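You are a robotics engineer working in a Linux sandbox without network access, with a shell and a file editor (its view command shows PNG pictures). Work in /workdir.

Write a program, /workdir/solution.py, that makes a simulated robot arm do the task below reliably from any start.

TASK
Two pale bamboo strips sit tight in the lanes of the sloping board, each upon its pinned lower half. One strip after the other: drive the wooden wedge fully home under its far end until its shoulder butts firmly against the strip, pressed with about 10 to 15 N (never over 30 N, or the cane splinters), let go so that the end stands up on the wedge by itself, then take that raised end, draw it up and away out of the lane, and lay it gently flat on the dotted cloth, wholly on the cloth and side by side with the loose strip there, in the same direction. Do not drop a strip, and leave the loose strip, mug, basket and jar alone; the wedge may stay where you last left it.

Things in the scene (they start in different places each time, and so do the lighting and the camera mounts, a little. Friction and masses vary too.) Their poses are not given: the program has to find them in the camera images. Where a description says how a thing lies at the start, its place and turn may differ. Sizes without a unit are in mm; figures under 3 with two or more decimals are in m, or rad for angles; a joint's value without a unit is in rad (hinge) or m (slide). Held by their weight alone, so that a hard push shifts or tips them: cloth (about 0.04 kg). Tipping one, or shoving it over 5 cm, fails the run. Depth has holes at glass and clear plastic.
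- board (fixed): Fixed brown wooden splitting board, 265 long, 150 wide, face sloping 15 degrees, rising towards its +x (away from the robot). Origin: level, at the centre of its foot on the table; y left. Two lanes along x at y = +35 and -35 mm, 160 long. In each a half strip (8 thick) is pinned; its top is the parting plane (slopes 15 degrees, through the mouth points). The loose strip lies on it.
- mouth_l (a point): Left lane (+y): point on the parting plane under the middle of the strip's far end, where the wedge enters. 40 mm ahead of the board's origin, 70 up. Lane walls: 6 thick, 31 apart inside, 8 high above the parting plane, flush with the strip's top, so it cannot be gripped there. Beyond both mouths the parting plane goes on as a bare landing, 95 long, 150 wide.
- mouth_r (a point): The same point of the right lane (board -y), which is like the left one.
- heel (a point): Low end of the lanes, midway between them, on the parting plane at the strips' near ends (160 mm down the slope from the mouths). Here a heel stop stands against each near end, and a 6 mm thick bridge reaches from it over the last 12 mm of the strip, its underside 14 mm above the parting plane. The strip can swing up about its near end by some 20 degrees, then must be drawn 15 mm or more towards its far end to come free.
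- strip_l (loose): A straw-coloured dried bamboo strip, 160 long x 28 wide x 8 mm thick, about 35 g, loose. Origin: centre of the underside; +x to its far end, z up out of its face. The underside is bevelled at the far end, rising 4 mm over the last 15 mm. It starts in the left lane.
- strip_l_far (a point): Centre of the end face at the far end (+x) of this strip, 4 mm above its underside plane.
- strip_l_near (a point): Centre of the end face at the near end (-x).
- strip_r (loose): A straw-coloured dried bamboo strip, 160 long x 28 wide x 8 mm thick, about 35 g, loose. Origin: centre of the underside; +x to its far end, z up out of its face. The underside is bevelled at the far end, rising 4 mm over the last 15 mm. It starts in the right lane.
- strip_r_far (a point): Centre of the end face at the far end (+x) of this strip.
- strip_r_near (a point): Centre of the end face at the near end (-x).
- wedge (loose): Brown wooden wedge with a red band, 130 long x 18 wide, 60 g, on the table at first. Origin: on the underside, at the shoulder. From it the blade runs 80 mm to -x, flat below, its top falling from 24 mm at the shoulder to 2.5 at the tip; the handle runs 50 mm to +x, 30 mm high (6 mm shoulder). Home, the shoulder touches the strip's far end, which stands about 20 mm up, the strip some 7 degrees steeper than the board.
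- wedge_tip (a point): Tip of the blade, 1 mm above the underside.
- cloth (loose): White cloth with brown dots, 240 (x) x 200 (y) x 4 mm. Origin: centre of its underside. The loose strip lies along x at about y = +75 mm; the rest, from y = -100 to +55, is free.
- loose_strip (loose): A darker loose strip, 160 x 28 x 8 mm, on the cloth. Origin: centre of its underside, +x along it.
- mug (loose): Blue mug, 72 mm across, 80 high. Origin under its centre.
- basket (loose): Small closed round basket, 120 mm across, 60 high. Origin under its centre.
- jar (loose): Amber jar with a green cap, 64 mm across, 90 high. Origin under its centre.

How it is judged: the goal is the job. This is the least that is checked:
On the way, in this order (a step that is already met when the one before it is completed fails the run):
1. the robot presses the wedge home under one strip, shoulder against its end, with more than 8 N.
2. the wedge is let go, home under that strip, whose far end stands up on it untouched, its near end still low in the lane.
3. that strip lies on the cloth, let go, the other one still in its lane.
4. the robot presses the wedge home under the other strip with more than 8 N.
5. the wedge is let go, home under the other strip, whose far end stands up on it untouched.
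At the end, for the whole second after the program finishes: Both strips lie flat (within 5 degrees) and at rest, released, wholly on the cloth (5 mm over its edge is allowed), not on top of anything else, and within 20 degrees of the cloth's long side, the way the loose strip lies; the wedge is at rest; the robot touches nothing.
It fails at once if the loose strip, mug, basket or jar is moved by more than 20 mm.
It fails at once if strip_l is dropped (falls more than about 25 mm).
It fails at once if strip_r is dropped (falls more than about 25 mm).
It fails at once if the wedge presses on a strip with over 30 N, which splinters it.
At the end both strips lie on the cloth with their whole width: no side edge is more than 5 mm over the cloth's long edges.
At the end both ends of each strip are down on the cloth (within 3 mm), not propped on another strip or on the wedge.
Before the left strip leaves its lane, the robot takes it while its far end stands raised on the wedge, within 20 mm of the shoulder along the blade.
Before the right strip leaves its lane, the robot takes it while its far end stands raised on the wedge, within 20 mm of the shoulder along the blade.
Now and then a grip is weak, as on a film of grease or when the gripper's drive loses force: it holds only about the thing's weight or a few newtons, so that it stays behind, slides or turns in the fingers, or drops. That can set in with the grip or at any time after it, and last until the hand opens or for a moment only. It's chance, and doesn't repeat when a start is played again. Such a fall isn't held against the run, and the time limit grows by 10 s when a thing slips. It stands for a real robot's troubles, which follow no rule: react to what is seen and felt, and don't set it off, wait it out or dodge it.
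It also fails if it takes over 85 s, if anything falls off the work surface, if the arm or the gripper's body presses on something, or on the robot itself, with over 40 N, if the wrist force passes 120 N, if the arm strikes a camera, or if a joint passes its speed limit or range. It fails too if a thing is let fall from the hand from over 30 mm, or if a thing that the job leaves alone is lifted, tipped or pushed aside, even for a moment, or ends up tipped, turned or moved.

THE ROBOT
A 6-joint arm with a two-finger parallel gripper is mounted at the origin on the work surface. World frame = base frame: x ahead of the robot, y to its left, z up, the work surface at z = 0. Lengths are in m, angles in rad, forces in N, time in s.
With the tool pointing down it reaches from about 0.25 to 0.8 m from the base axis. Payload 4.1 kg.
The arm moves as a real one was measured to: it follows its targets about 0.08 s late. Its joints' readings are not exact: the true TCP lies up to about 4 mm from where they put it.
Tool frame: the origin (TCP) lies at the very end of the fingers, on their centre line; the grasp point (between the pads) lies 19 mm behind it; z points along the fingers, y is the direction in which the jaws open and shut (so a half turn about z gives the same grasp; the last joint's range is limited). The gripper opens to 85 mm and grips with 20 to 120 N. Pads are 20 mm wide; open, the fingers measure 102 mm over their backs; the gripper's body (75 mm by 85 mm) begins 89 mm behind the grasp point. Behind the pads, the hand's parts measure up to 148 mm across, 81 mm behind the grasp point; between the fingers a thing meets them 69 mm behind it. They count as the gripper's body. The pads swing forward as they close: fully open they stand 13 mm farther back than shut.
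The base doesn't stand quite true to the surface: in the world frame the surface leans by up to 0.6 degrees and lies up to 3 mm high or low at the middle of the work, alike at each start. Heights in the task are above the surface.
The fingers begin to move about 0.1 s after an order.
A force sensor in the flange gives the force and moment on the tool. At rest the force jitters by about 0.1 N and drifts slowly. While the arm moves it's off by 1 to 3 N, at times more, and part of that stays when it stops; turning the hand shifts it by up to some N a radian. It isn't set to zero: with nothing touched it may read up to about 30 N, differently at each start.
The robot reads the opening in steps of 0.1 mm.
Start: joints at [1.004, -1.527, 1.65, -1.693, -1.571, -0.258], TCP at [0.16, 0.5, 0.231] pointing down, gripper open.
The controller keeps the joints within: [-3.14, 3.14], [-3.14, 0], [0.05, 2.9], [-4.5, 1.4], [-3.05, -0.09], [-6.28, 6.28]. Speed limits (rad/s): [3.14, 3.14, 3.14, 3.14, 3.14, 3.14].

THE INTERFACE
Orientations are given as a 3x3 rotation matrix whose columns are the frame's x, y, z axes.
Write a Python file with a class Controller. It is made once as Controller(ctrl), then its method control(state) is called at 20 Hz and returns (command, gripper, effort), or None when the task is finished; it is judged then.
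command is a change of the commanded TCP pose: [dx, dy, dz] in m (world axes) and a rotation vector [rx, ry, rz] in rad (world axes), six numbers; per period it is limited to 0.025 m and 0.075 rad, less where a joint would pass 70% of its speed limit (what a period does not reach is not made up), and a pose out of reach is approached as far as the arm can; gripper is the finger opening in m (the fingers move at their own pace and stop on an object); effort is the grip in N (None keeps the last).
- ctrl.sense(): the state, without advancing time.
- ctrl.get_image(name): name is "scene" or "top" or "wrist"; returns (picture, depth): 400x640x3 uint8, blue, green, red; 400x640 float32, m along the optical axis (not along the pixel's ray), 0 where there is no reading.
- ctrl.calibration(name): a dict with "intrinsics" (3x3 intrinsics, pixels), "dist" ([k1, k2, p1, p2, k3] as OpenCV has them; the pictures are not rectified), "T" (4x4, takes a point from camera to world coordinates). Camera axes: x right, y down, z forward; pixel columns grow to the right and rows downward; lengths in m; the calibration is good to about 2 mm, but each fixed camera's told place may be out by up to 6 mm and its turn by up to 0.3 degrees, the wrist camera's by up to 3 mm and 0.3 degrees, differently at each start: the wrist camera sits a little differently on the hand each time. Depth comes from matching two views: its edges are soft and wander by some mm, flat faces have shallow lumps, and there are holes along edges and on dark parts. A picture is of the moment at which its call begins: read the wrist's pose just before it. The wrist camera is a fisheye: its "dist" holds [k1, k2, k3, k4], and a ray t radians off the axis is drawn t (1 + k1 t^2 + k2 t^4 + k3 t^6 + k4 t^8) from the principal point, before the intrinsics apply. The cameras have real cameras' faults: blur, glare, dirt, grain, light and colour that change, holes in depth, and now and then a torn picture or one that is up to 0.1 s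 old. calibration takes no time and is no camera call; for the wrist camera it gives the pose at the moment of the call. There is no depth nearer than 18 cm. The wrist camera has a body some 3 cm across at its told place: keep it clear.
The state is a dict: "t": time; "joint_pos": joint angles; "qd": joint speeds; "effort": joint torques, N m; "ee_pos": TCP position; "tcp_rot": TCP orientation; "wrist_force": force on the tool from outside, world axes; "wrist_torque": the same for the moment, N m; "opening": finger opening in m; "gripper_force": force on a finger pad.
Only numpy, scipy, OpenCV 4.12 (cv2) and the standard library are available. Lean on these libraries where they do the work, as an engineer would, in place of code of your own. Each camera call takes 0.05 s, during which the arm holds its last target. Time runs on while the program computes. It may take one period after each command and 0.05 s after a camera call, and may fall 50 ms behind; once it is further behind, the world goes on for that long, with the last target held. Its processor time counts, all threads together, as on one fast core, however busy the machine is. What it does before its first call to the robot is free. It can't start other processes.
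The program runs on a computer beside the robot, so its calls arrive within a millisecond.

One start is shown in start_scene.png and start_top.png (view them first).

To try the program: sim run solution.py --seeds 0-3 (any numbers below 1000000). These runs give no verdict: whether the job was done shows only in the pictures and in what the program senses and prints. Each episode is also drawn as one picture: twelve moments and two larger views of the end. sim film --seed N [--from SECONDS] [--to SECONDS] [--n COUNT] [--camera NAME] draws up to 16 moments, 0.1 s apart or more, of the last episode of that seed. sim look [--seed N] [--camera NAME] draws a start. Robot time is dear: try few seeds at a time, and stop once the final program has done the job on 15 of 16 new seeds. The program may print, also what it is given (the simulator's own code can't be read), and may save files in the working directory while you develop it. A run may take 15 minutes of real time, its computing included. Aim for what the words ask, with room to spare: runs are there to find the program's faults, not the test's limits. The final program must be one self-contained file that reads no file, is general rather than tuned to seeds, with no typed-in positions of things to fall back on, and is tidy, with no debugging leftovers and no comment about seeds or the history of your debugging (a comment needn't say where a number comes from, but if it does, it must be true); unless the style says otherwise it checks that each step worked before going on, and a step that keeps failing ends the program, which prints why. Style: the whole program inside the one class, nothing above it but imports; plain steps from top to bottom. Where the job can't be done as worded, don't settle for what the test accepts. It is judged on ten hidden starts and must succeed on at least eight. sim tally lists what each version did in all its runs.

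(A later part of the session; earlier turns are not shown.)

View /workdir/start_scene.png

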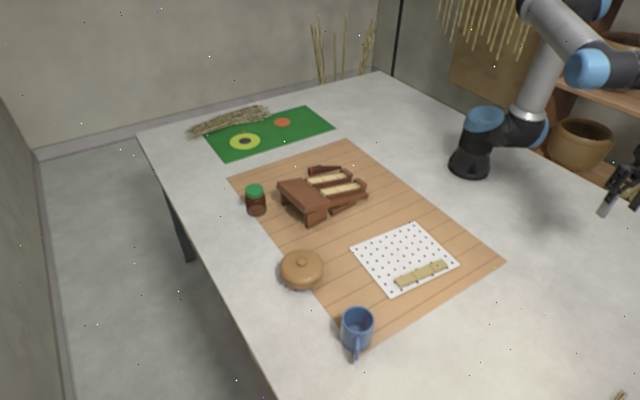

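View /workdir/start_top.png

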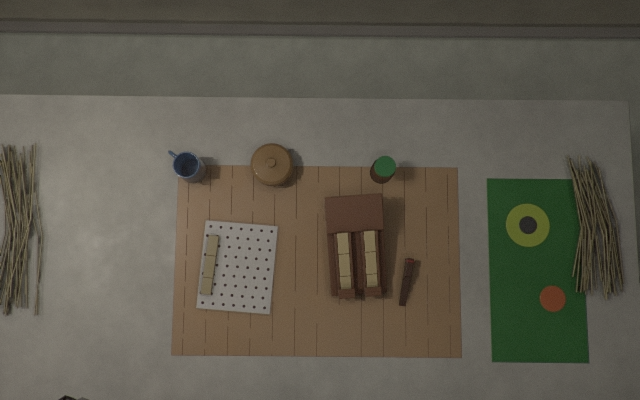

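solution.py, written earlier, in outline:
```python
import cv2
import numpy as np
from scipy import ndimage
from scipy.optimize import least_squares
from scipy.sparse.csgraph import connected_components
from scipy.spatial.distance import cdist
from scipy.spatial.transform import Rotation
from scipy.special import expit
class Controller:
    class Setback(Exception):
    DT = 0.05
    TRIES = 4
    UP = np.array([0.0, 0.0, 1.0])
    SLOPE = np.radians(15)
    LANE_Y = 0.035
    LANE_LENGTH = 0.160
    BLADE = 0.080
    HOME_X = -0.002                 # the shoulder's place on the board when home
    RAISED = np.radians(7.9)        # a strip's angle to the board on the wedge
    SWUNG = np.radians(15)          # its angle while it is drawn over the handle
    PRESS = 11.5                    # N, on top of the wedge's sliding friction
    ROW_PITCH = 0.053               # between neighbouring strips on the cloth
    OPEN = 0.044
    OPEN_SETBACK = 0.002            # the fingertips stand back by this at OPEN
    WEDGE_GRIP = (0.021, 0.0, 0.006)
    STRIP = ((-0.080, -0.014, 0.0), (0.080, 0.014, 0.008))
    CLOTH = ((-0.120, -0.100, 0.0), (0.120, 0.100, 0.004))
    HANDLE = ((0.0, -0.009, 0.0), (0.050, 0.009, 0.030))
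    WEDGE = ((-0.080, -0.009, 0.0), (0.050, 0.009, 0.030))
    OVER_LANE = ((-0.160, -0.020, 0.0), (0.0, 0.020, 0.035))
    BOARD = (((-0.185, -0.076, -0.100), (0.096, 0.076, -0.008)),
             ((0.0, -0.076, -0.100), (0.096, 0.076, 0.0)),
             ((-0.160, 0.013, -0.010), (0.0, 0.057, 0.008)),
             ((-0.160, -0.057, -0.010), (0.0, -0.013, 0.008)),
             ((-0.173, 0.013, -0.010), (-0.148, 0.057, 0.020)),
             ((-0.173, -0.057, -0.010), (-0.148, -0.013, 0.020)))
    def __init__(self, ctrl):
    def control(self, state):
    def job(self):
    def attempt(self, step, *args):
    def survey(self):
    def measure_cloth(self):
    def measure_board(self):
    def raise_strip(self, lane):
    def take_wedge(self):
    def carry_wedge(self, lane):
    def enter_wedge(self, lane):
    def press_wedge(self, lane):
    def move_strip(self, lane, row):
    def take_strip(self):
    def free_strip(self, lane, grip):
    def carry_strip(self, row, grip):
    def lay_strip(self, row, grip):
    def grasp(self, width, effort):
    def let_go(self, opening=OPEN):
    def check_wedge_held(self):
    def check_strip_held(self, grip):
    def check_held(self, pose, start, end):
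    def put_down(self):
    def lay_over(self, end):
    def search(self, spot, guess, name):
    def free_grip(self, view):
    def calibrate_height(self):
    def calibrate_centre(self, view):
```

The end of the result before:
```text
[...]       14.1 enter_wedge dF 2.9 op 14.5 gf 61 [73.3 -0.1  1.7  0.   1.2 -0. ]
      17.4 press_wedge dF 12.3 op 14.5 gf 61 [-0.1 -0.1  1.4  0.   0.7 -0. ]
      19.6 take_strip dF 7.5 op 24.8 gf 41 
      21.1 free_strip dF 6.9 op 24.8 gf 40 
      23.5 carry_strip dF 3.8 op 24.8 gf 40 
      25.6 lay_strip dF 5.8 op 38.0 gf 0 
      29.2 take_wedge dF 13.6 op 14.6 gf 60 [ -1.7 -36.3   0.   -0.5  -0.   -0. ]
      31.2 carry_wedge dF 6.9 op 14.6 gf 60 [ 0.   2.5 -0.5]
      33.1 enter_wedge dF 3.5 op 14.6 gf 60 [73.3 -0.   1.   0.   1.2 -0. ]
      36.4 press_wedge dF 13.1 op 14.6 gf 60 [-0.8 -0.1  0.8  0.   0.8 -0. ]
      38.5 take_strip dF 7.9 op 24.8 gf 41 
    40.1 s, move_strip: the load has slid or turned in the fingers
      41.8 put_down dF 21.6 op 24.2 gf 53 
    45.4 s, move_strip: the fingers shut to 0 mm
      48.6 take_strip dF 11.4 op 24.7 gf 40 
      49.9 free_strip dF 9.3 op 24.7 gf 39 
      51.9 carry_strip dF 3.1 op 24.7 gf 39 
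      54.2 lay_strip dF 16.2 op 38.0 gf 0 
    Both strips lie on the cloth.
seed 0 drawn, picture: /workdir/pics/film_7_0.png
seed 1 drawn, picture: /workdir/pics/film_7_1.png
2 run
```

View /workdir/pics/film_7_1.png

```bash
cd /workdir; sim film --seed 1 --from 38 --to 54 --n 16 --camera wrist
cat > lg.py <<'E'
import pickle,sys
from solution import *
np.set_printoptions(precision=1,suppress=True,linewidth=200)
o=pickle.load(open(f'd/run_{sys.argv[1]}.pkl','rb'));a,b=map(float,sys.argv[2:4]);k=int(sys.argv[4]) if len(sys.argv)>4 else 1
c=Controller(None);f0=None;B=o['board'] if len(sys.argv)<6 else np.eye(4)
for st,ph,tg,tool,h in [l for l in o['log'] if a<=l[0]['t']<=b][::k]:
    c.state=st;c.tool=tool
    if f0 is None:f0=st['wrist_force'];m0=st['wrist_torque']
    q=c.coordinates(np.linalg.inv(B)@c.hand())
    print(f"{st['t']:.2f} {ph}",q[:3]*1000,np.degrees(q[3:]),'F',(st['wrist_force']-f0)@B[:3,:3],'M',100*(st['wrist_torque']-m0)@B[:3,:3],f"{st['opening']*1000:.1f} {st['gripper_force']:.0f}")
E
cat > vw.py <<'E'
import pickle,sys,cv2,numpy as np
o=pickle.load(open(f'd/run_{sys.argv[1]}.pkl','rb'));a,b=map(float,sys.argv[2:4]);A=[]
for i,v in enumerate(o['views']):
    if a<=v['st']['t']<=b and 'wrist' in v:
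        _,im,d=v['wrist'];z=cv2.applyColorMap(np.clip((d-.15)/.25*255,0,255).astype(np.uint8),cv2.COLORMAP_JET); z[d==0]=0
        x=np.hstack([cv2.resize(x[60:290,210:430],None,fx=1.3,fy=1.3) for x in(im,z)]);cv2.putText(x,f"{i} {v['st']['t']:.1f} {v['phase']}",(5,290),0,.6,(255,255,255),2);A.append(x)
while len(A)%3:A.append(A[0]*0)
cv2.imwrite('a.png',np.vstack([np.hstack(A[i:i+3]) for i in range(0,len(A),3)]))
E
python3 lg.py 478447 37.5 46 2; python3 lg.py 478447 51.9 54 1 w;python3 lg.py 478447 23.5 25 1 w; python3 lg.py 478447 6.3 8.4 1 w; python3 vw.py 478447 37 56
```

View /workdir/a.png

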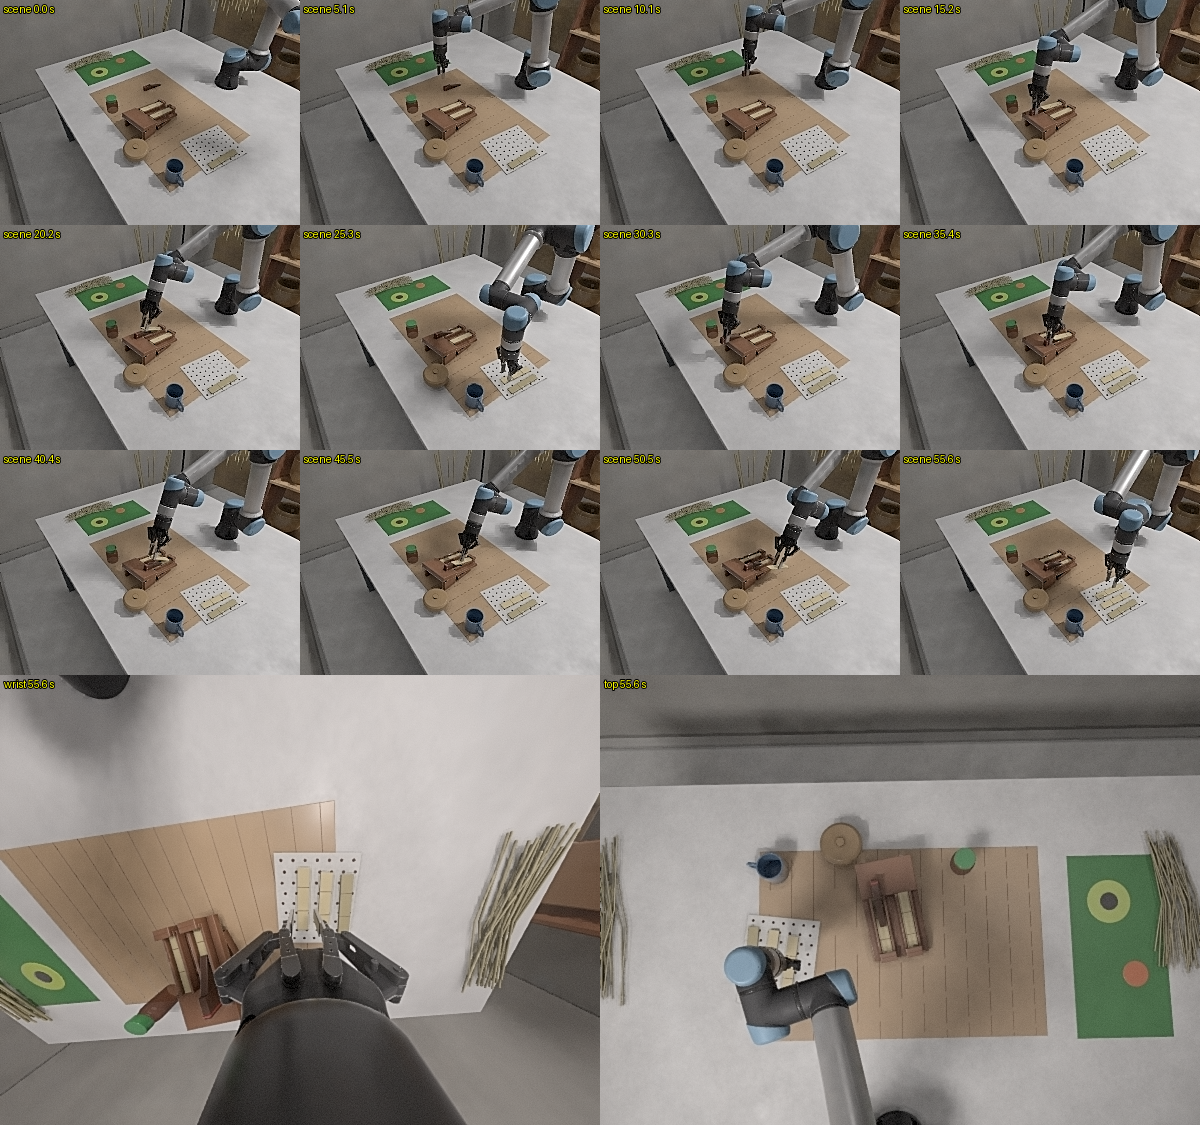

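```text
picture: /workdir/pics/part_0_1.png
37.52 take_strip [ 2.5 34.9 52.6] [ 0.  0. -0.] F [0. 0. 0.] M [0. 0. 0.] 44.0 0
37.62 take_strip [-4.9 35.  45.5] [ 0.  0. -0.] F [-0.4  0.9 -0.6] M [-0.3 10.6 -0.6] 44.0 0
37.72 take_strip [-12.6  35.   38.2] [-0. -0.  0.] F [-1.5  0.6 -2. ] M [-0.2 20.6  0.5] 44.0 0
37.82 take_strip [-15.2  35.   35.4] [-0. -0.  0.] F [-1.5  0.2 -0.7] M [-1.  12.4 -1.2] 44.0 0
37.92 take_strip [-15.2  35.   32.6] [ 0.  0. -0.] F [-1.3  0.2 -0.3] M [-1.4 11.4 -0.5] 44.0 0
38.02 take_strip [-15.3  35.   27.7] [ 0.  0. -0.] F [-1.5  0.1 -0.7] M [-0.3 10.3 -0.6] 44.0 0
38.12 take_strip [-15.3  35.   22.8] [-0. -0.  0.] F [-1.9  0.3 -0.5] M [-0.1 10.8 -0.7] 44.0 0
38.22 take_strip [-15.4  35.   20. ] [-0. -0.  0.] F [-1.4  0.  -1.4] M [-1.5 10.2 -0.4] 44.0 0
38.32 take_strip [-15.4  35.   19.5] [-0. -0.  0.] F [-1.5 -0.  -0.8] M [-1.8 11.2  1. ] 44.0 0
38.42 take_strip [-15.3  35.   19.6] [ 0. -0.  0.] F [-1.1  0.3 -0.7] M [12.1  6.6 -1.5] 30.6 0
38.52 free_strip [-15.2  35.   19.8] [ 0.  0. -0.] F [-3.3  0.5  4.7] M [17.1 79.3  0.9] 24.8 41
38.62 free_strip [-15.3  34.9  20.2] [ 0.   0.2 -0. ] F [-0.7  0.1 -1.8] M [-4.5 14.1  2.7] 24.8 40
38.72 free_strip [-15.5  35.   23.7] [0.  1.7 0. ] F [-1.2  0.3 -1. ] M [-0.5 18.7 -1.2] 24.8 40
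38.82 free_strip [-16.2  35.   29.8] [-0.   4.2  0. ] F [-1.4 -0.5 -0.5] M [-1.3 32.1 -0.4] 24.8 40
38.92 free_strip [-16.8  35.   35.2] [-0.   6.3  0. ] F [-2.9  0.2 -0.9] M [-2.4 41.8 -0.5] 24.8 40
39.02 free_strip [-16.5  35.   37.2] [-0.  7. -0.] F [-2.9  0.4 -1. ] M [-2.5 46.5 -0.2] 24.8 40
39.12 free_strip [-13.2  35.   37.5] [-0.   7.1 -0. ] F [-2.8  0.4 -0.9] M [-0.3 42.1 -0.2] 24.8 40
39.22 free_strip [-6.8 35.  37.7] [-0.   7.1  0. ] F [-2.6  0.6 -0.8] M [-1.3 35.9 -0.5] 24.8 40
39.32 free_strip [ 0.3 35.  38. ] [-0.   7.1 -0. ] F [-2.4  0.8 -1.4] M [-1.  29.4  0.2] 26.6 18
39.42 free_strip [ 5.4 35.  38.3] [ 0.   7.1 -0. ] F [-2.3  0.2 -1.1] M [-2.1 26.  -1. ] 26.6 18
39.52 free_strip [ 7.1 35.  38.8] [0.  7.1 0. ] F [-2.4 -0.1 -1.6] M [ 0.1 35.4  0.3] 26.6 18
39.62 free_strip [ 8.2 35.1 42.8] [-0.   7.1  0. ] F [-1.8 -0.5 -2. ] M [-1.9 35.7 -0.7] 26.4 21
39.72 free_strip [10.4 35.  50.5] [-0.   7.1  0. ] F [-2.   0.9 -1.5] M [-1.9 31.7 -1.3] 26.3 21
39.82 free_strip [12.6 34.9 58.4] [ 0.   7.1 -0. ] F [-2.2  0.6 -0.7] M [-2.3 28.9 -1.2] 24.2 46
39.92 free_strip [13.8 34.9 62.8] [ 0.   7.1 -0. ] F [-2.  -0.1 -0.7] M [-0.6 29.6 -0.8] 24.2 46
40.02 free_strip [13.9 34.9 63.5] [ 0.   7.1 -0. ] F [-2.1 -0.  -1.6] M [-0.7 31.7  0.3] 24.2 46
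40.22 free_strip [13.8 34.9 63.4] [-0.   7.1  0. ] F [-1.9  0.  -1.3] M [-1.4 32.1  0.6] 24.2 46
40.32 put_down [13.8 34.9 63.4] [-0.   7.1  0. ] F [-2.   0.  -1.2] M [-2.2 32.9  0.8] 24.2 46
40.47 put_down [13.8 34.9 62.8] [ 0.   7.1 -0. ] F [-1.7  0.1 -0.7] M [-0.8 29.3  0.9] 24.2 46
40.57 put_down [12.9 34.9 60.1] [-0.   7.1  0. ] F [-2.1 -0.  -1.6] M [-0.9 36.2 -0.6] 24.2 46
40.67 put_down [12.7 34.9 59.3] [-0.   7.1  0. ] F [-1.7  0.1 -0.9] M [-1.1 32.8 -0.4] 24.2 46
40.77 put_down [12.7 34.9 59.3] [-0.   7.1  0. ] F [-1.4  0.3 -0.9] M [-0.9 31.9 -1. ] 24.2 46
40.87 put_down [12.9 34.9 59.1] [ 0.   7.1 -0. ] F [-1.9 -0.   0.2] M [-0.2 36.7  0.4] 24.2 46
40.97 put_down [14.2 34.9 55.2] [ 0.   7.1 -0. ] F [-1.4  0.1 -0.3] M [-1.4 33.1 -0.5] 24.2 46
41.07 put_down [15.8 34.9 49.5] [ 0.   7.1 -0. ] F [-0.6  0.5  1.3] M [-0.3 22.  -1.3] 24.2 46
41.17 put_down [17.3 34.9 43.8] [ 0.   7.1 -0. ] F [-0.1 -0.2  2. ] M [-0.7 17.3  0.3] 24.2 46
41.27 put_down [18.5 34.9 38. ] [ 0.   7.1 -0. ] F [-0.4  0.3  2.1] M [-2.1 16.8 -0.7] 24.2 46
41.37 put_down [20.  34.9 33.1] [ 0.   7.3 -0. ] F [-2.4  0.2 17.4] M [22.1 16.4  1.2] 24.2 49
41.47 put_down [20.5 34.9 31.6] [ 0.   7.3 -0.1] F [-2.7  1.6 18.1] M [48.1 14.8  2.7] 24.2 50
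41.57 put_down [20.6 34.9 30.8] [ 0.   7.4 -0.1] F [ 0.3  1.5 19. ] M [ 47.7 -68.1   3. ] 24.2 51
41.67 put_down [20.7 34.8 29.7] [ 0.1  7.4 -0.1] F [ 0.8  3.3 19.6] M [  82.1 -100.3    5.1] 24.2 52
41.77 free_strip [20.5 34.7 28.5] [ 0.1  7.5 -0.1] F [ 3.6  0.2 21.7] M [  12.  -176.    -1.5] 24.2 53
41.87 free_strip [20.3 34.6 27.5] [ 0.1  7.5 -0.1] F [ 2.6  0.4 21.6] M [  19.2 -146.7    2.1] 24.2 54
41.97 free_strip [18.2 35.  25.5] [ 0.   7.1 -0. ] F [-1.8  0.  -0.7] M [ 0.8 37.5 -0.8] 37.6 0
42.07 free_strip [17.9 35.1 25.2] [-0.   7.1  0. ] F [-1.7  0.2 -1.2] M [-1.3 33.2 -0.3] 44.0 0
42.17 free_strip [18.8 35.1 29.3] [-0.  7.  0.] F [-2.4 -0.2 -2. ] M [-0.8 38.4  1.1] 44.0 0
42.27 free_strip [22.3 35.  41.7] [-0.   7.1  0. ] F [-1.2 -0.2 -0.9] M [-2.7 30.4 -0. ] 44.0 0
42.37 free_strip [26.  34.9 54.6] [ 0.   7.1 -0. ] F [-1.4 -0.   0.3] M [-0.5 23.6 -0.9] 44.0 0
42.47 free_strip [26.8 34.8 60.3] [ 0.  7. -0.] F [-1.5 -0.1 -2.2] M [-0.8 28.3 -0.9] 44.0 0
42.57 free_strip [24.  34.9 68.8] [-0.   6.4  0.1] F [-1.4  1.4 -1.9] M [-2.5 29.   0.9] 44.0 0
42.67 free_strip [19.5 34.8 85.8] [0.  5.3 0.1] F [-1.9  0.8 -1. ] M [-2.1 25.3  0.6] 44.0 0
42.77 free_strip [ 14.3  34.7 106.4] [0.  4.  0.1] F [-1.5 -0.1 -1.1] M [-1.7 21.4  0.4] 44.0 0
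42.87 free_strip [  9.9  34.5 124. ] [0.1 2.9 0.2] F [-1.9 -0.7 -1. ] M [-2.7 18.2 -0.5] 44.0 0
42.97 free_strip [  7.6  34.5 133. ] [0.1 2.4 0.2] F [-1.5 -0.5 -0.7] M [-2.  15.8  0. ] 44.0 0
43.07 free_strip [  6.9  34.6 134.3] [0.1 2.3 0.2] F [-1.6 -0.2 -1.2] M [-1.6 17.   0. ] 44.0 0
43.22 free_strip [  6.7  34.6 134.1] [0.1 2.2 0.2] F [-1.4  0.2 -0.7] M [-3.5 13.6 -1.2] 44.0 0
43.32 free_strip [  4.6  35.  130.9] [-0.   2.3  0.2] F [-1.1  0.  -0. ] M [-2.7  7.3 -1.4] 44.0 0
43.42 free_strip [ -1.8  36.4 121.6] [-0.3  2.2  0.1] F [-1.7 -0.6 -0.4] M [-1.9 17.6 -1.4] 44.0 0
43.52 free_strip [ -8.6  37.9 112.1] [-0.6  2.2  0.1] F [-2.6  0.5 -1.4] M [ 0.4 27.   0.3] 44.0 0
43.62 free_strip [-10.9  38.4 108.7] [-0.7  2.2  0. ] F [-1.6  0.1 -0.9] M [-1.6 20.5 -0. ] 44.0 0
43.72 take_strip [-11.   38.4 108.5] [-0.7  2.2  0. ] F [-1.2 -0.  -0.9] M [-1.1 17.3 -0.2] 44.0 0
43.92 take_strip [-11.6  38.3 107.7] [-0.7  2.3  0. ] F [-0.4 -0.4  0.3] M [-1.2  4.1 -1.1] 44.0 0
44.02 take_strip [-17.2  38.2 101.1] [-0.5  2.9 -0.1] F [-0.2  0.4  0.7] M [-0.2  2.9 -0.6] 44.0 0
44.12 take_strip [-29.4  38.1  87. ] [-0.1  4.  -0.2] F [-1.   0.4 -0.3] M [ 0.  15.   0.2] 44.0 0
44.22 take_strip [-44.9  38.1  69.4] [ 0.4  5.4 -0.4] F [-1.8 -0.8 -0.6] M [ 0.6 28.1 -0.2] 44.0 0
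44.32 take_strip [-59.6  38.1  52.9] [ 0.8  6.6 -0.5] F [-2.5  0.6 -1.7] M [ 0.3 41.3 -0.8] 44.0 0
44.42 take_strip [-69.5  38.2  41.9] [ 1.1  7.4 -0.6] F [-2.7  0.5 -1.8] M [ 1.  51.9 -0.3] 44.0 0
44.52 take_strip [-72.4  38.2  38.3] [ 1.1  7.7 -0.7] F [-2.   0.1 -0.7] M [ 1.2 38.9  0.2] 44.0 0
44.62 take_strip [-71.9  38.   35.6] [ 1.2  7.8 -0.7] F [-1.6  0.2 -0.2] M [ 0.6 34.  -1.3] 44.0 0
44.72 take_strip [-71.2  38.   30.8] [ 1.2  7.8 -0.7] F [-2.6  0.3 -1. ] M [ 0.9 32.5  0.4] 44.0 0
44.82 take_strip [-70.6  38.   25.9] [ 1.2  7.8 -0.7] F [-1.5 -0.3 -0.9] M [ 0.9 33.  -1.7] 44.0 0
44.92 take_strip [-70.3  38.   23.2] [ 1.2  7.8 -0.7] F [-2.  -0.1 -1. ] M [-0.1 34.8 -0.9] 44.0 0
45.02 take_strip [-70.2  37.9  22.7] [ 1.2  7.8 -0.7] F [-1.7 -0.1 -0.2] M [ 0.3 32.3 -0.5] 44.0 0
45.12 take_strip [-70.2  37.9  22.7] [ 1.2  7.8 -0.7] F [-1.9  0.  -0.5] M [ 0.8 33.   0.4] 30.6 0
45.22 take_strip [-70.2  37.9  22.7] [ 1.2  7.8 -0.7] F [-2.  -0.1 -0.1] M [-0.1 34.2 -0.3] 15.6 0
45.32 take_strip [-70.2  37.9  22.7] [ 1.2  7.8 -0.7] F [-2.  -0.1 -0.3] M [-0.9 33.1 -0.2] 1.0 0
45.42 take_strip [-70.2  37.9  22.7] [ 1.2  7.8 -0.7] F [-1.7 -0.1 -0.4] M [-0.1 34.1 -0.1] 0.0 0
45.52 take_strip [-70.2  37.9  22.7] [ 1.2  7.8 -0.7] F [-2.  -0.1 -0.5] M [ 0.6 35.8  0.6] 0.0 0
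45.62 take_strip [-70.2  37.9  22.7] [ 1.2  7.8 -0.7] F [-2.  -0.  -0.4] M [ 0.  33.9  0.7] 0.0 0
45.72 take_strip [-70.2  37.9  22.7] [ 1.2  7.8 -0.7] F [-1.8 -0.2 -0.3] M [ 0.7 32.7  0.2] 6.0 0
45.82 take_strip [-70.2  37.9  22.7] [ 1.2  7.8 -0.7] F [-1.8 -0.3 -0.2] M [ 1.1 35.6 -0.3] 20.9 0
45.92 take_strip [-70.2  37.9  22.7] [ 1.2  7.8 -0.7] F [-1.9  0.1 -0. ] M [-0.2 35.3 -0. ] 35.9 0
51.97 lay_strip [474.8 279.8  29.4] [-6.1 -0.  -0.2] F [0. 0. 0.] M [0. 0. 0.] 24.7 39
52.02 lay_strip [474.9 279.8  29.1] [-6.1 -0.  -0.2] F [-0.1 -0.4  0.2] M [-0.4 -0.2 -0.8] 24.7 39
52.07 lay_strip [474.9 279.8  28.2] [-6.1  0.  -0.2] F [-0.3 -0.6 -0.2] M [ 0.1 -0.9  1.9] 24.7 39
52.12 lay_strip [474.9 279.8  26.5] [-6.1  0.1 -0.2] F [-0.2 -0.4 -0.1] M [ 0.5  0.3 -0. ] 24.7 39
52.17 lay_strip [474.9 279.8  24.2] [-6.1  0.3 -0.2] F [-0.3 -0.1 -0.1] M [ 0.2  0.5 -0.7] 24.7 39
52.22 lay_strip [474.9 279.8  21.6] [-6.1  0.4 -0.2] F [-0.4 -0.  -0.3] M [0.6 2.2 0.6] 24.7 39
52.27 lay_strip [474.8 279.8  19. ] [-6.1  0.5 -0.2] F [-0.5  0.1 -0.5] M [1.3 4.6 0.6] 24.7 39
52.32 lay_strip [474.7 279.7  16.6] [-6.1  0.6 -0.2] F [-0.1  0.2 -0.7] M [0.6 2.5 1.1] 24.7 39
52.37 lay_strip [474.7 279.7  14.9] [-6.1  0.7 -0.2] F [ 0.2  0.6 -0.4] M [1.1 4.  0.1] 24.7 39
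52.42 lay_strip [474.7 279.7  13.9] [-6.1  0.8 -0.2] F [-0.3  0.4 -0.4] M [1.4 4.8 0.3] 24.7 39
52.47 lay_strip [474.7 279.7  13.5] [-6.1  0.8 -0.2] F [-0.4  0.3 -0.4] M [1.8 2.7 0.3] 24.7 39
52.52 lay_strip [474.7 279.7  13.4] [-6.1  0.8 -0.2] F [-0.3  0.3 -0.1] M [ 0.7  4.1 -0.9] 24.7 39
52.57 lay_strip [474.7 279.7  13.4] [-6.1  0.8 -0.2] F [-0.3  0.3 -0.1] M [1.3 3.  0.1] 24.7 39
52.62 lay_strip [474.8 279.7  13.4] [-6.1  0.8 -0.2] F [-0.3  0.2  0. ] M [ 1.3  3.4 -0.6] 24.7 39
52.67 lay_strip [474.8 279.8  13.2] [-6.1  0.8 -0.2] F [-0.1  0.  -0.1] M [ 0.6  4.1 -0. ] 24.7 39
52.72 lay_strip [474.8 279.8  12.9] [-6.1  0.8 -0.2] F [-0.5  0.5  0.1] M [-0.   1.7 -0.6] 24.7 39
52.77 lay_strip [474.8 279.7  12.5] [-6.1  0.8 -0.2] F [-0.2  0.3 -0.2] M [1.4 3.4 0.4] 24.7 39
52.82 lay_strip [474.8 279.7  12.1] [-6.1  0.8 -0.2] F [-0.3  0.3 -0.3] M [1.5 2.2 0.1] 24.7 39
52.87 lay_strip [474.8 279.7  11.7] [-6.1  0.8 -0.2] F [-0.3  0.4 -0.1] M [-0.1  3.3  0.1] 24.7 39
52.92 lay_strip [474.8 279.7  11.3] [-6.1  0.8 -0.2] F [-0.4  0.5 -0.3] M [1.4 4.8 1.4] 24.7 39
52.97 lay_strip [474.8 279.7  10.9] [-6.1  0.8 -0.2] F [-0.3  0.4  0.1] M [-0.2  2.4  0.5] 24.7 39
53.02 lay_strip [474.8 279.7  10.5] [-6.1  0.8 -0.2] F [-0.4  0.4 -0.1] M [0.3 3.1 0.6] 24.7 39
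53.07 lay_strip [474.8 279.7  10.1] [-6.1  0.8 -0.2] F [-0.4  0.2 -0.4] M [ 0.3  3.  -0.2] 24.7 39
53.12 lay_strip [474.8 279.7   9.7] [-6.1  0.8 -0.2] F [-0.4  0.4 -0.4] M [-0.1  3.3 -0.1] 24.7 39
53.17 lay_strip [474.8 279.7   9.3] [-6.1  0.8 -0.2] F [-0.1  0.1 -0.1] M [ 0.6  3.1 -0.9] 24.7 39
53.22 lay_strip [474.8 279.7   8.9] [-6.1  0.8 -0.2] F [-0.2  0.3 -0.2] M [ 1.3  4.1 -0.7] 24.7 39
53.27 lay_strip [474.8 279.7   8.5] [-6.1  0.8 -0.2] F [-0.3  0.2 -0.1] M [-0.   3.   0.1] 24.7 39
53.32 lay_strip [474.8 279.7   8.1] [-6.1  0.8 -0.2] F [-0.5  0.   0.2] M [-1.3  3.1  1. ] 24.7 39
53.37 lay_strip [474.8 279.8   7.8] [-6.1  0.8 -0.2] F [-4.8 -0.9  9.9] M [-48.  132.8  -1.3] 24.7 40
53.42 lay_strip [474.8 279.8   7.7] [-6.1  0.8 -0.2] F [-7.  -1.7 14.1] M [-76.8 199.6  -0.9] 24.7 41
53.47 lay_strip [474.8 279.8   7.8] [-6.1  0.8 -0.2] F [-4.3 -1.1  7.7] M [-51.6 121.1   0.8] 24.7 40
53.52 lay_strip [474.8 279.8   7.7] [-6.1  0.8 -0.2] F [-0.6  0.2  0. ] M [0.6 6.9 0.3] 30.7 0
53.57 lay_strip [474.8 279.8   7.6] [-6.1  0.8 -0.2] F [-0.2  0.3  0. ] M [0.8 2.5 0.7] 37.3 0
53.62 lay_strip [474.7 279.7   7.7] [-6.1  0.8 -0.2] F [-0.3  0.2 -0.6] M [2.2 5.8 0.3] 38.0 0
53.67 lay_strip [474.6 279.7   8.8] [-6.1  0.8 -0.2] F [-0.3  0.5 -1.6] M [ 0.8  4.1 -1.5] 38.0 0
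53.72 lay_strip [474.4 279.6  12.3] [-6.1  0.7 -0.2] F [ 0.4  0.6 -2.3] M [-0.4  2.7 -0.3] 38.0 0
53.77 lay_strip [474.4 279.6  18.5] [-6.1  0.7 -0.2] F [-1.1  0.9 -2.1] M [-1.2  4.  -0.7] 38.0 0
53.82 lay_strip [474.5 279.6  27.1] [-6.1  0.7 -0.2] F [-0.1  0.7 -2.3] M [0.  0.8 0.3] 38.0 0
53.87 lay_strip [474.7 279.7  36.9] [-6.1  0.8 -0.2] F [-0.  -0.7 -1. ] M [ 0.2  1.7 -0.4] 38.0 0
53.92 lay_strip [474.9 279.8  46.9] [-6.1  0.8 -0.2] F [-0.2 -0.6  0.3] M [ 0.8  2.1 -0.5] 38.0 0
53.97 lay_strip [475.  279.8  55.7] [-6.1  0.8 -0.2] F [0.5 1.  0.4] M [ 0.2  0.3 -0.5] 38.0 0
23.57 lay_strip [546.1 325.4  27.2] [-6.2 -7.9 -0.2] F [0. 0. 0.] M [0. 0. 0.] 24.8 40
23.62 lay_strip [546.2 325.4  26.9] [-6.2 -7.9 -0.2] F [ 0.3 -0.2  0.5] M [0.6 0.6 1.4] 24.8 40
23.67 lay_strip [546.2 325.4  26. ] [-6.2 -7.9 -0.2] F [-0.1 -0.2  0.6] M [0.6 0.3 0.1] 24.8 40
23.72 lay_strip [546.2 325.4  24.3] [-6.2 -7.8 -0.2] F [-0.2 -0.3  0.2] M [ 0.1  2.1 -0.6] 24.8 40
23.77 lay_strip [546.2 325.4  22. ] [-6.2 -7.6 -0.2] F [0.4 0.1 0.4] M [0.3 1.4 1.4] 24.8 40
23.82 lay_strip [546.2 325.4  19.4] [-6.2 -7.5 -0.2] F [ 0.2 -0.5  0.3] M [ 0.3  2.3 -0. ] 24.8 40
23.87 lay_strip [546.1 325.4  16.7] [-6.2 -7.4 -0.2] F [-0.2  0.4 -0.1] M [0.  2.6 0.5] 24.8 40
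23.92 lay_strip [546.1 325.4  14.4] [-6.2 -7.3 -0.2] F [-0.2 -0.1 -0.2] M [ 0.7  3.2 -1.1] 24.8 40
23.97 lay_strip [546.  325.4  12.6] [-6.2 -7.2 -0.2] F [0.4 1.  0. ] M [-0.5  3.4 -0. ] 24.8 40
24.02 lay_strip [546.  325.3  11.6] [-6.2 -7.1 -0.2] F [-0.   0.7 -0.4] M [ 0.5  4.1 -0.1] 24.8 40
24.07 lay_strip [546.  325.3  11.3] [-6.2 -7.1 -0.2] F [ 0.   0.3 -0.2] M [ 0.4  3.3 -0.1] 24.8 40
24.12 lay_strip [546.  325.4  11.2] [-6.2 -7.1 -0.2] F [ 0.1  0.1 -0.1] M [0.9 3.2 0.1] 24.8 40
24.17 lay_strip [546.1 325.4  11.2] [-6.2 -7.1 -0.2] F [-0.1  0.4 -0. ] M [1.2 4.4 0.5] 24.8 40
24.22 lay_strip [546.1 325.4  11.2] [-6.2 -7.1 -0.2] F [-0.2  0.5  0.2] M [-0.1  3.3 -0.3] 24.8 40
24.27 lay_strip [546.1 325.4  11. ] [-6.2 -7.1 -0.2] F [-0.1  0.1  0.3] M [0.8 3.4 0. ] 24.8 40
24.32 lay_strip [546.1 325.4  10.7] [-6.2 -7.1 -0.2] F [-0.1 -0.2  0.1] M [0.7 3.7 0.1] 24.8 40
24.37 lay_strip [546.1 325.4  10.3] [-6.2 -7.1 -0.2] F [0.1 0.3 0. ] M [2.2 3.6 0.2] 24.8 40
24.42 lay_strip [546.1 325.4   9.9] [-6.2 -7.1 -0.2] F [-0.1  0.4  0. ] M [0.5 3.  0.8] 24.8 40
24.47 lay_strip [546.1 325.4   9.5] [-6.2 -7.1 -0.2] F [-0.1  0.2  0.2] M [-0.7  2.5  0.4] 24.8 40
24.52 lay_strip [546.1 325.4   9.1] [-6.2 -7.1 -0.2] F [ 0.2  0.5 -0.2] M [0.9 2.3 1. ] 24.8 40
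24.57 lay_strip [546.1 325.4   8.7] [-6.2 -7.1 -0.2] F [-0.2  0.2  0.1] M [-0.1  2.7 -0.7] 24.8 40
24.62 lay_strip [546.1 325.4   8.2] [-6.2 -7.1 -0.2] F [ 0.1  0.3 -0.1] M [-0.2  5.4 -1.3] 24.8 40
24.67 lay_strip [546.1 325.4   7.9] [-6.2 -7.1 -0.2] F [0.1 0.4 0.2] M [ 1.4  2.9 -0.2] 24.8 40
24.72 lay_strip [546.1 325.4   7.5] [-6.2 -7.1 -0.2] F [0.  0.7 0.6] M [ 2.3  6.1 -0.3] 24.8 41
24.77 lay_strip [546.1 325.4   7.1] [-6.2 -7.1 -0.2] F [-0.4 -0.   3.5] M [-5.2 36.8  1.5] 24.8 42
24.82 lay_strip [546.2 325.4   7. ] [-6.2 -7.1 -0.2] F [-1.4 -0.2  5.6] M [-14.2  65.7   3.3] 24.8 43
24.87 lay_strip [546.2 325.4   7. ] [-6.2 -7.1 -0.2] F [-1.  -0.1  3.7] M [-7.5 46.8  1.3] 24.8 42
24.92 lay_strip [546.2 325.4   7. ] [-6.2 -7.1 -0.2] F [-0.   0.4  0.6] M [ 0.5  8.5 -0.7] 30.8 0
24.97 lay_strip [546.1 325.4   7. ] [-6.2 -7.1 -0.2] F [0.1 0.3 0.6] M [ 0.5  7.9 -0.5] 37.3 0
6.32 take_wedge [ 463.  -246.9   25. ] [-3.9  0.  -0.4] F [0. 0. 0.] M [0. 0. 0.] 44.0 0
6.37 take_wedge [ 462.9 -246.8   20.5] [-3.9  0.  -0.4] F [ 0.  -0.1 -0.4] M [ 0.4 -1.1  2.4] 44.0 0
6.42 take_wedge [ 462.9 -246.8   16.5] [-3.9  0.  -0.4] F [0.5 0.3 0.4] M [ 0.6 -0.7 -0.1] 44.0 0
6.47 take_wedge [ 462.8 -246.8   13. ] [-3.9  0.  -0.4] F [ 0.5 -0.1 -0.4] M [ 0.6 -0.   0.4] 44.0 0
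6.52 take_wedge [ 462.8 -246.9   10.7] [-3.9  0.  -0.4] F [ 0.4 -0.5 -0. ] M [ 0.1 -1.9  0.2] 44.0 0
6.57 take_wedge [ 462.8 -246.8    9.2] [-3.9 -0.  -0.4] F [ 0.5  0.4 -0.1] M [ 1.3 -0.8  0.6] 44.0 0
6.62 take_wedge [ 462.8 -246.8    8.7] [-3.9 -0.  -0.4] F [0.5 0.1 0.2] M [ 1.4 -1.2  1.2] 44.0 0
6.67 take_wedge [ 462.8 -246.9    8.7] [-3.9  0.  -0.4] F [ 0.5 -0.   0.7] M [ 0.8 -1.6 -0.2] 44.0 0
6.72 take_wedge [ 462.9 -246.9    8.7] [-3.9  0.  -0.4] F [ 0.5 -0.1  0.4] M [ 0.3 -1.8  0.4] 44.0 0
6.77 take_wedge [ 462.9 -246.9    8.7] [-3.9  0.  -0.4] F [ 0.6 -0.   0.8] M [ 2. -2.  0.] 44.0 0
6.82 take_wedge [ 462.9 -246.9    8.4] [-3.9  0.  -0.4] F [0.6 0.2 0.3] M [-0.  -1.2  0.1] 44.0 0
6.87 take_wedge [ 462.9 -246.9    8. ] [-3.9  0.  -0.4] F [0.7 0.3 0.4] M [ 1.6 -1.7  0.5] 44.0 0
6.92 take_wedge [ 462.9 -246.9    7.6] [-3.9  0.  -0.4] F [0.2 0.3 0.3] M [-0.1 -0.6  0.8] 44.0 0
6.97 take_wedge [ 462.9 -246.9    7.2] [-3.9  0.  -0.4] F [0.5 0.2 0.9] M [ 1.4 -0.9  0.7] 44.0 0
7.02 take_wedge [ 462.9 -246.9    6.7] [-3.9  0.  -0.4] F [ 0.8 -0.   0.7] M [ 0.6 -0.8  2.8] 44.0 0
7.07 take_wedge [ 462.9 -246.9    6.2] [-3.9  0.  -0.4] F [ 0.7 -0.2  0.4] M [ 0.2 -0.8  1.3] 44.0 0
7.12 take_wedge [ 462.9 -246.9    5.8] [-3.9  0.  -0.4] F [0.1 0.2 0.7] M [ 1.2 -1.7  0.5] 44.0 0
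7.17 take_wedge [ 462.9 -246.9    5.4] [-3.9  0.  -0.4] F [0.3 0.  0.4] M [ 0.8 -0.4  1.6] 44.0 0
7.22 take_wedge [ 462.9 -246.9    4.9] [-3.9  0.  -0.4] F [0.4 0.2 0.5] M [ 0.1 -1.1  2. ] 44.0 0
7.27 take_wedge [ 462.9 -246.9    4.4] [-3.9  0.  -0.4] F [ 0.4 -0.4  0.5] M [-0.7 -2.1  2.9] 44.0 0
7.32 take_wedge [ 462.9 -246.9    4. ] [-3.9  0.  -0.4] F [ 0.2 -0.4  0.8] M [-0.6  0.3  2.4] 44.0 0
7.37 take_wedge [ 462.9 -246.9    3.5] [-3.9  0.  -0.4] F [ 0.1 -0.3  0.8] M [-0.1 -1.8  1.7] 44.0 0
7.42 take_wedge [ 462.9 -246.9    3.1] [-3.9  0.  -0.4] F [ 0.1 -0.3  0.5] M [ 0.7 -0.7  2.5] 44.0 0
7.47 take_wedge [ 462.9 -246.9    2.6] [-3.9  0.  -0.4] F [ 0.3 -0.3  0.8] M [ 0.6 -1.4  1.5] 44.0 0
7.52 take_wedge [ 462.9 -246.9    2.2] [-3.9  0.  -0.4] F [-0.  -0.1  0.7] M [0.  0.1 1.6] 44.0 0
7.57 take_wedge [ 462.9 -246.9    1.7] [-3.9  0.  -0.4] F [-0.1 -0.1  0.5] M [ 0.5 -0.1  1.4] 44.0 0
7.62 take_wedge [ 462.9 -246.9    1.3] [-3.9  0.  -0.4] F [0.  0.1 0.3] M [ 0.9 -1.1  2.5] 44.0 0
7.67 take_wedge [ 462.9 -246.9    0.9] [-3.9  0.  -0.4] F [ 0.4 -0.5  0.5] M [ 0.8 -1.   0.2] 44.0 0
7.72 take_wedge [ 462.9 -246.9    0.4] [-3.9  0.  -0.4] F [0.2 0.1 2.4] M [10.1  6.4  0.3] 44.0 1
7.77 take_wedge [ 463.  -247.     0.7] [-3.9  0.  -0.4] F [-6.1  4.3 19.1] M [169.9 203.   13. ] 44.0 9
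7.82 take_wedge [ 463.  -247.     0.7] [-3.9  0.  -0.4] F [-7.   4.9 20.4] M [193.3 230.6  16.2] 44.0 10
7.87 take_wedge [ 462.9 -246.9    1.1] [-3.9  0.  -0.4] F [ 0.3 -0.1 -0.5] M [ 0.9 -0.7  1.5] 44.0 0
7.92 take_wedge [ 462.8 -246.8    2.9] [-3.9 -0.  -0.4] F [-0.2 -0.4 -0.2] M [ 1.7 -0.5  2. ] 44.0 0
7.97 take_wedge [ 462.8 -246.9    5.5] [-3.9  0.  -0.4] F [ 1.  -0.   0.5] M [ 0.8 -2.4  1.3] 44.0 0
8.02 take_wedge [ 463.  -247.     7.6] [-3.9  0.  -0.4] F [0.4 0.2 1. ] M [ 0.1 -2.7  1.4] 44.0 0
8.07 take_wedge [ 463.  -247.     8.5] [-3.9  0.  -0.4] F [0.2 0.4 0.2] M [ 1.8 -2.1  0.4] 44.0 0
8.12 take_wedge [ 463.  -247.     8.7] [-3.9  0.  -0.4] F [ 0.2 -0.   0.1] M [ 0.  -1.2  1. ] 38.0 0
8.17 take_wedge [ 462.9 -246.9    8.8] [-3.9  0.  -0.4] F [ 0.4  0.  -0.1] M [-0.1 -2.4  0.3] 30.6 0
8.22 take_wedge [ 462.9 -246.9    8.7] [-3.9  0.  -0.4] F [ 0.9  1.  -0.4] M [12.  -8.3  1.5] 23.1 0
8.27 take_wedge [ 463.  -246.9    8.8] [-3.9  0.  -0.4] F [-4.3  3.4 14. ] M [ 99.7 126.4  -3.6] 16.0 35
8.32 take_wedge [ 463.1 -247.1    9.1] [-3.9  0.1 -0.4] F [-0.9  0.4  5.7] M [21.  31.5 -0.8] 14.5 61
8.37 carry_wedge [ 463.1 -247.1    9.1] [-3.9  0.1 -0.4] F [-0.8  0.4  6. ] M [23.  28.6 -0.2] 14.5 61
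```

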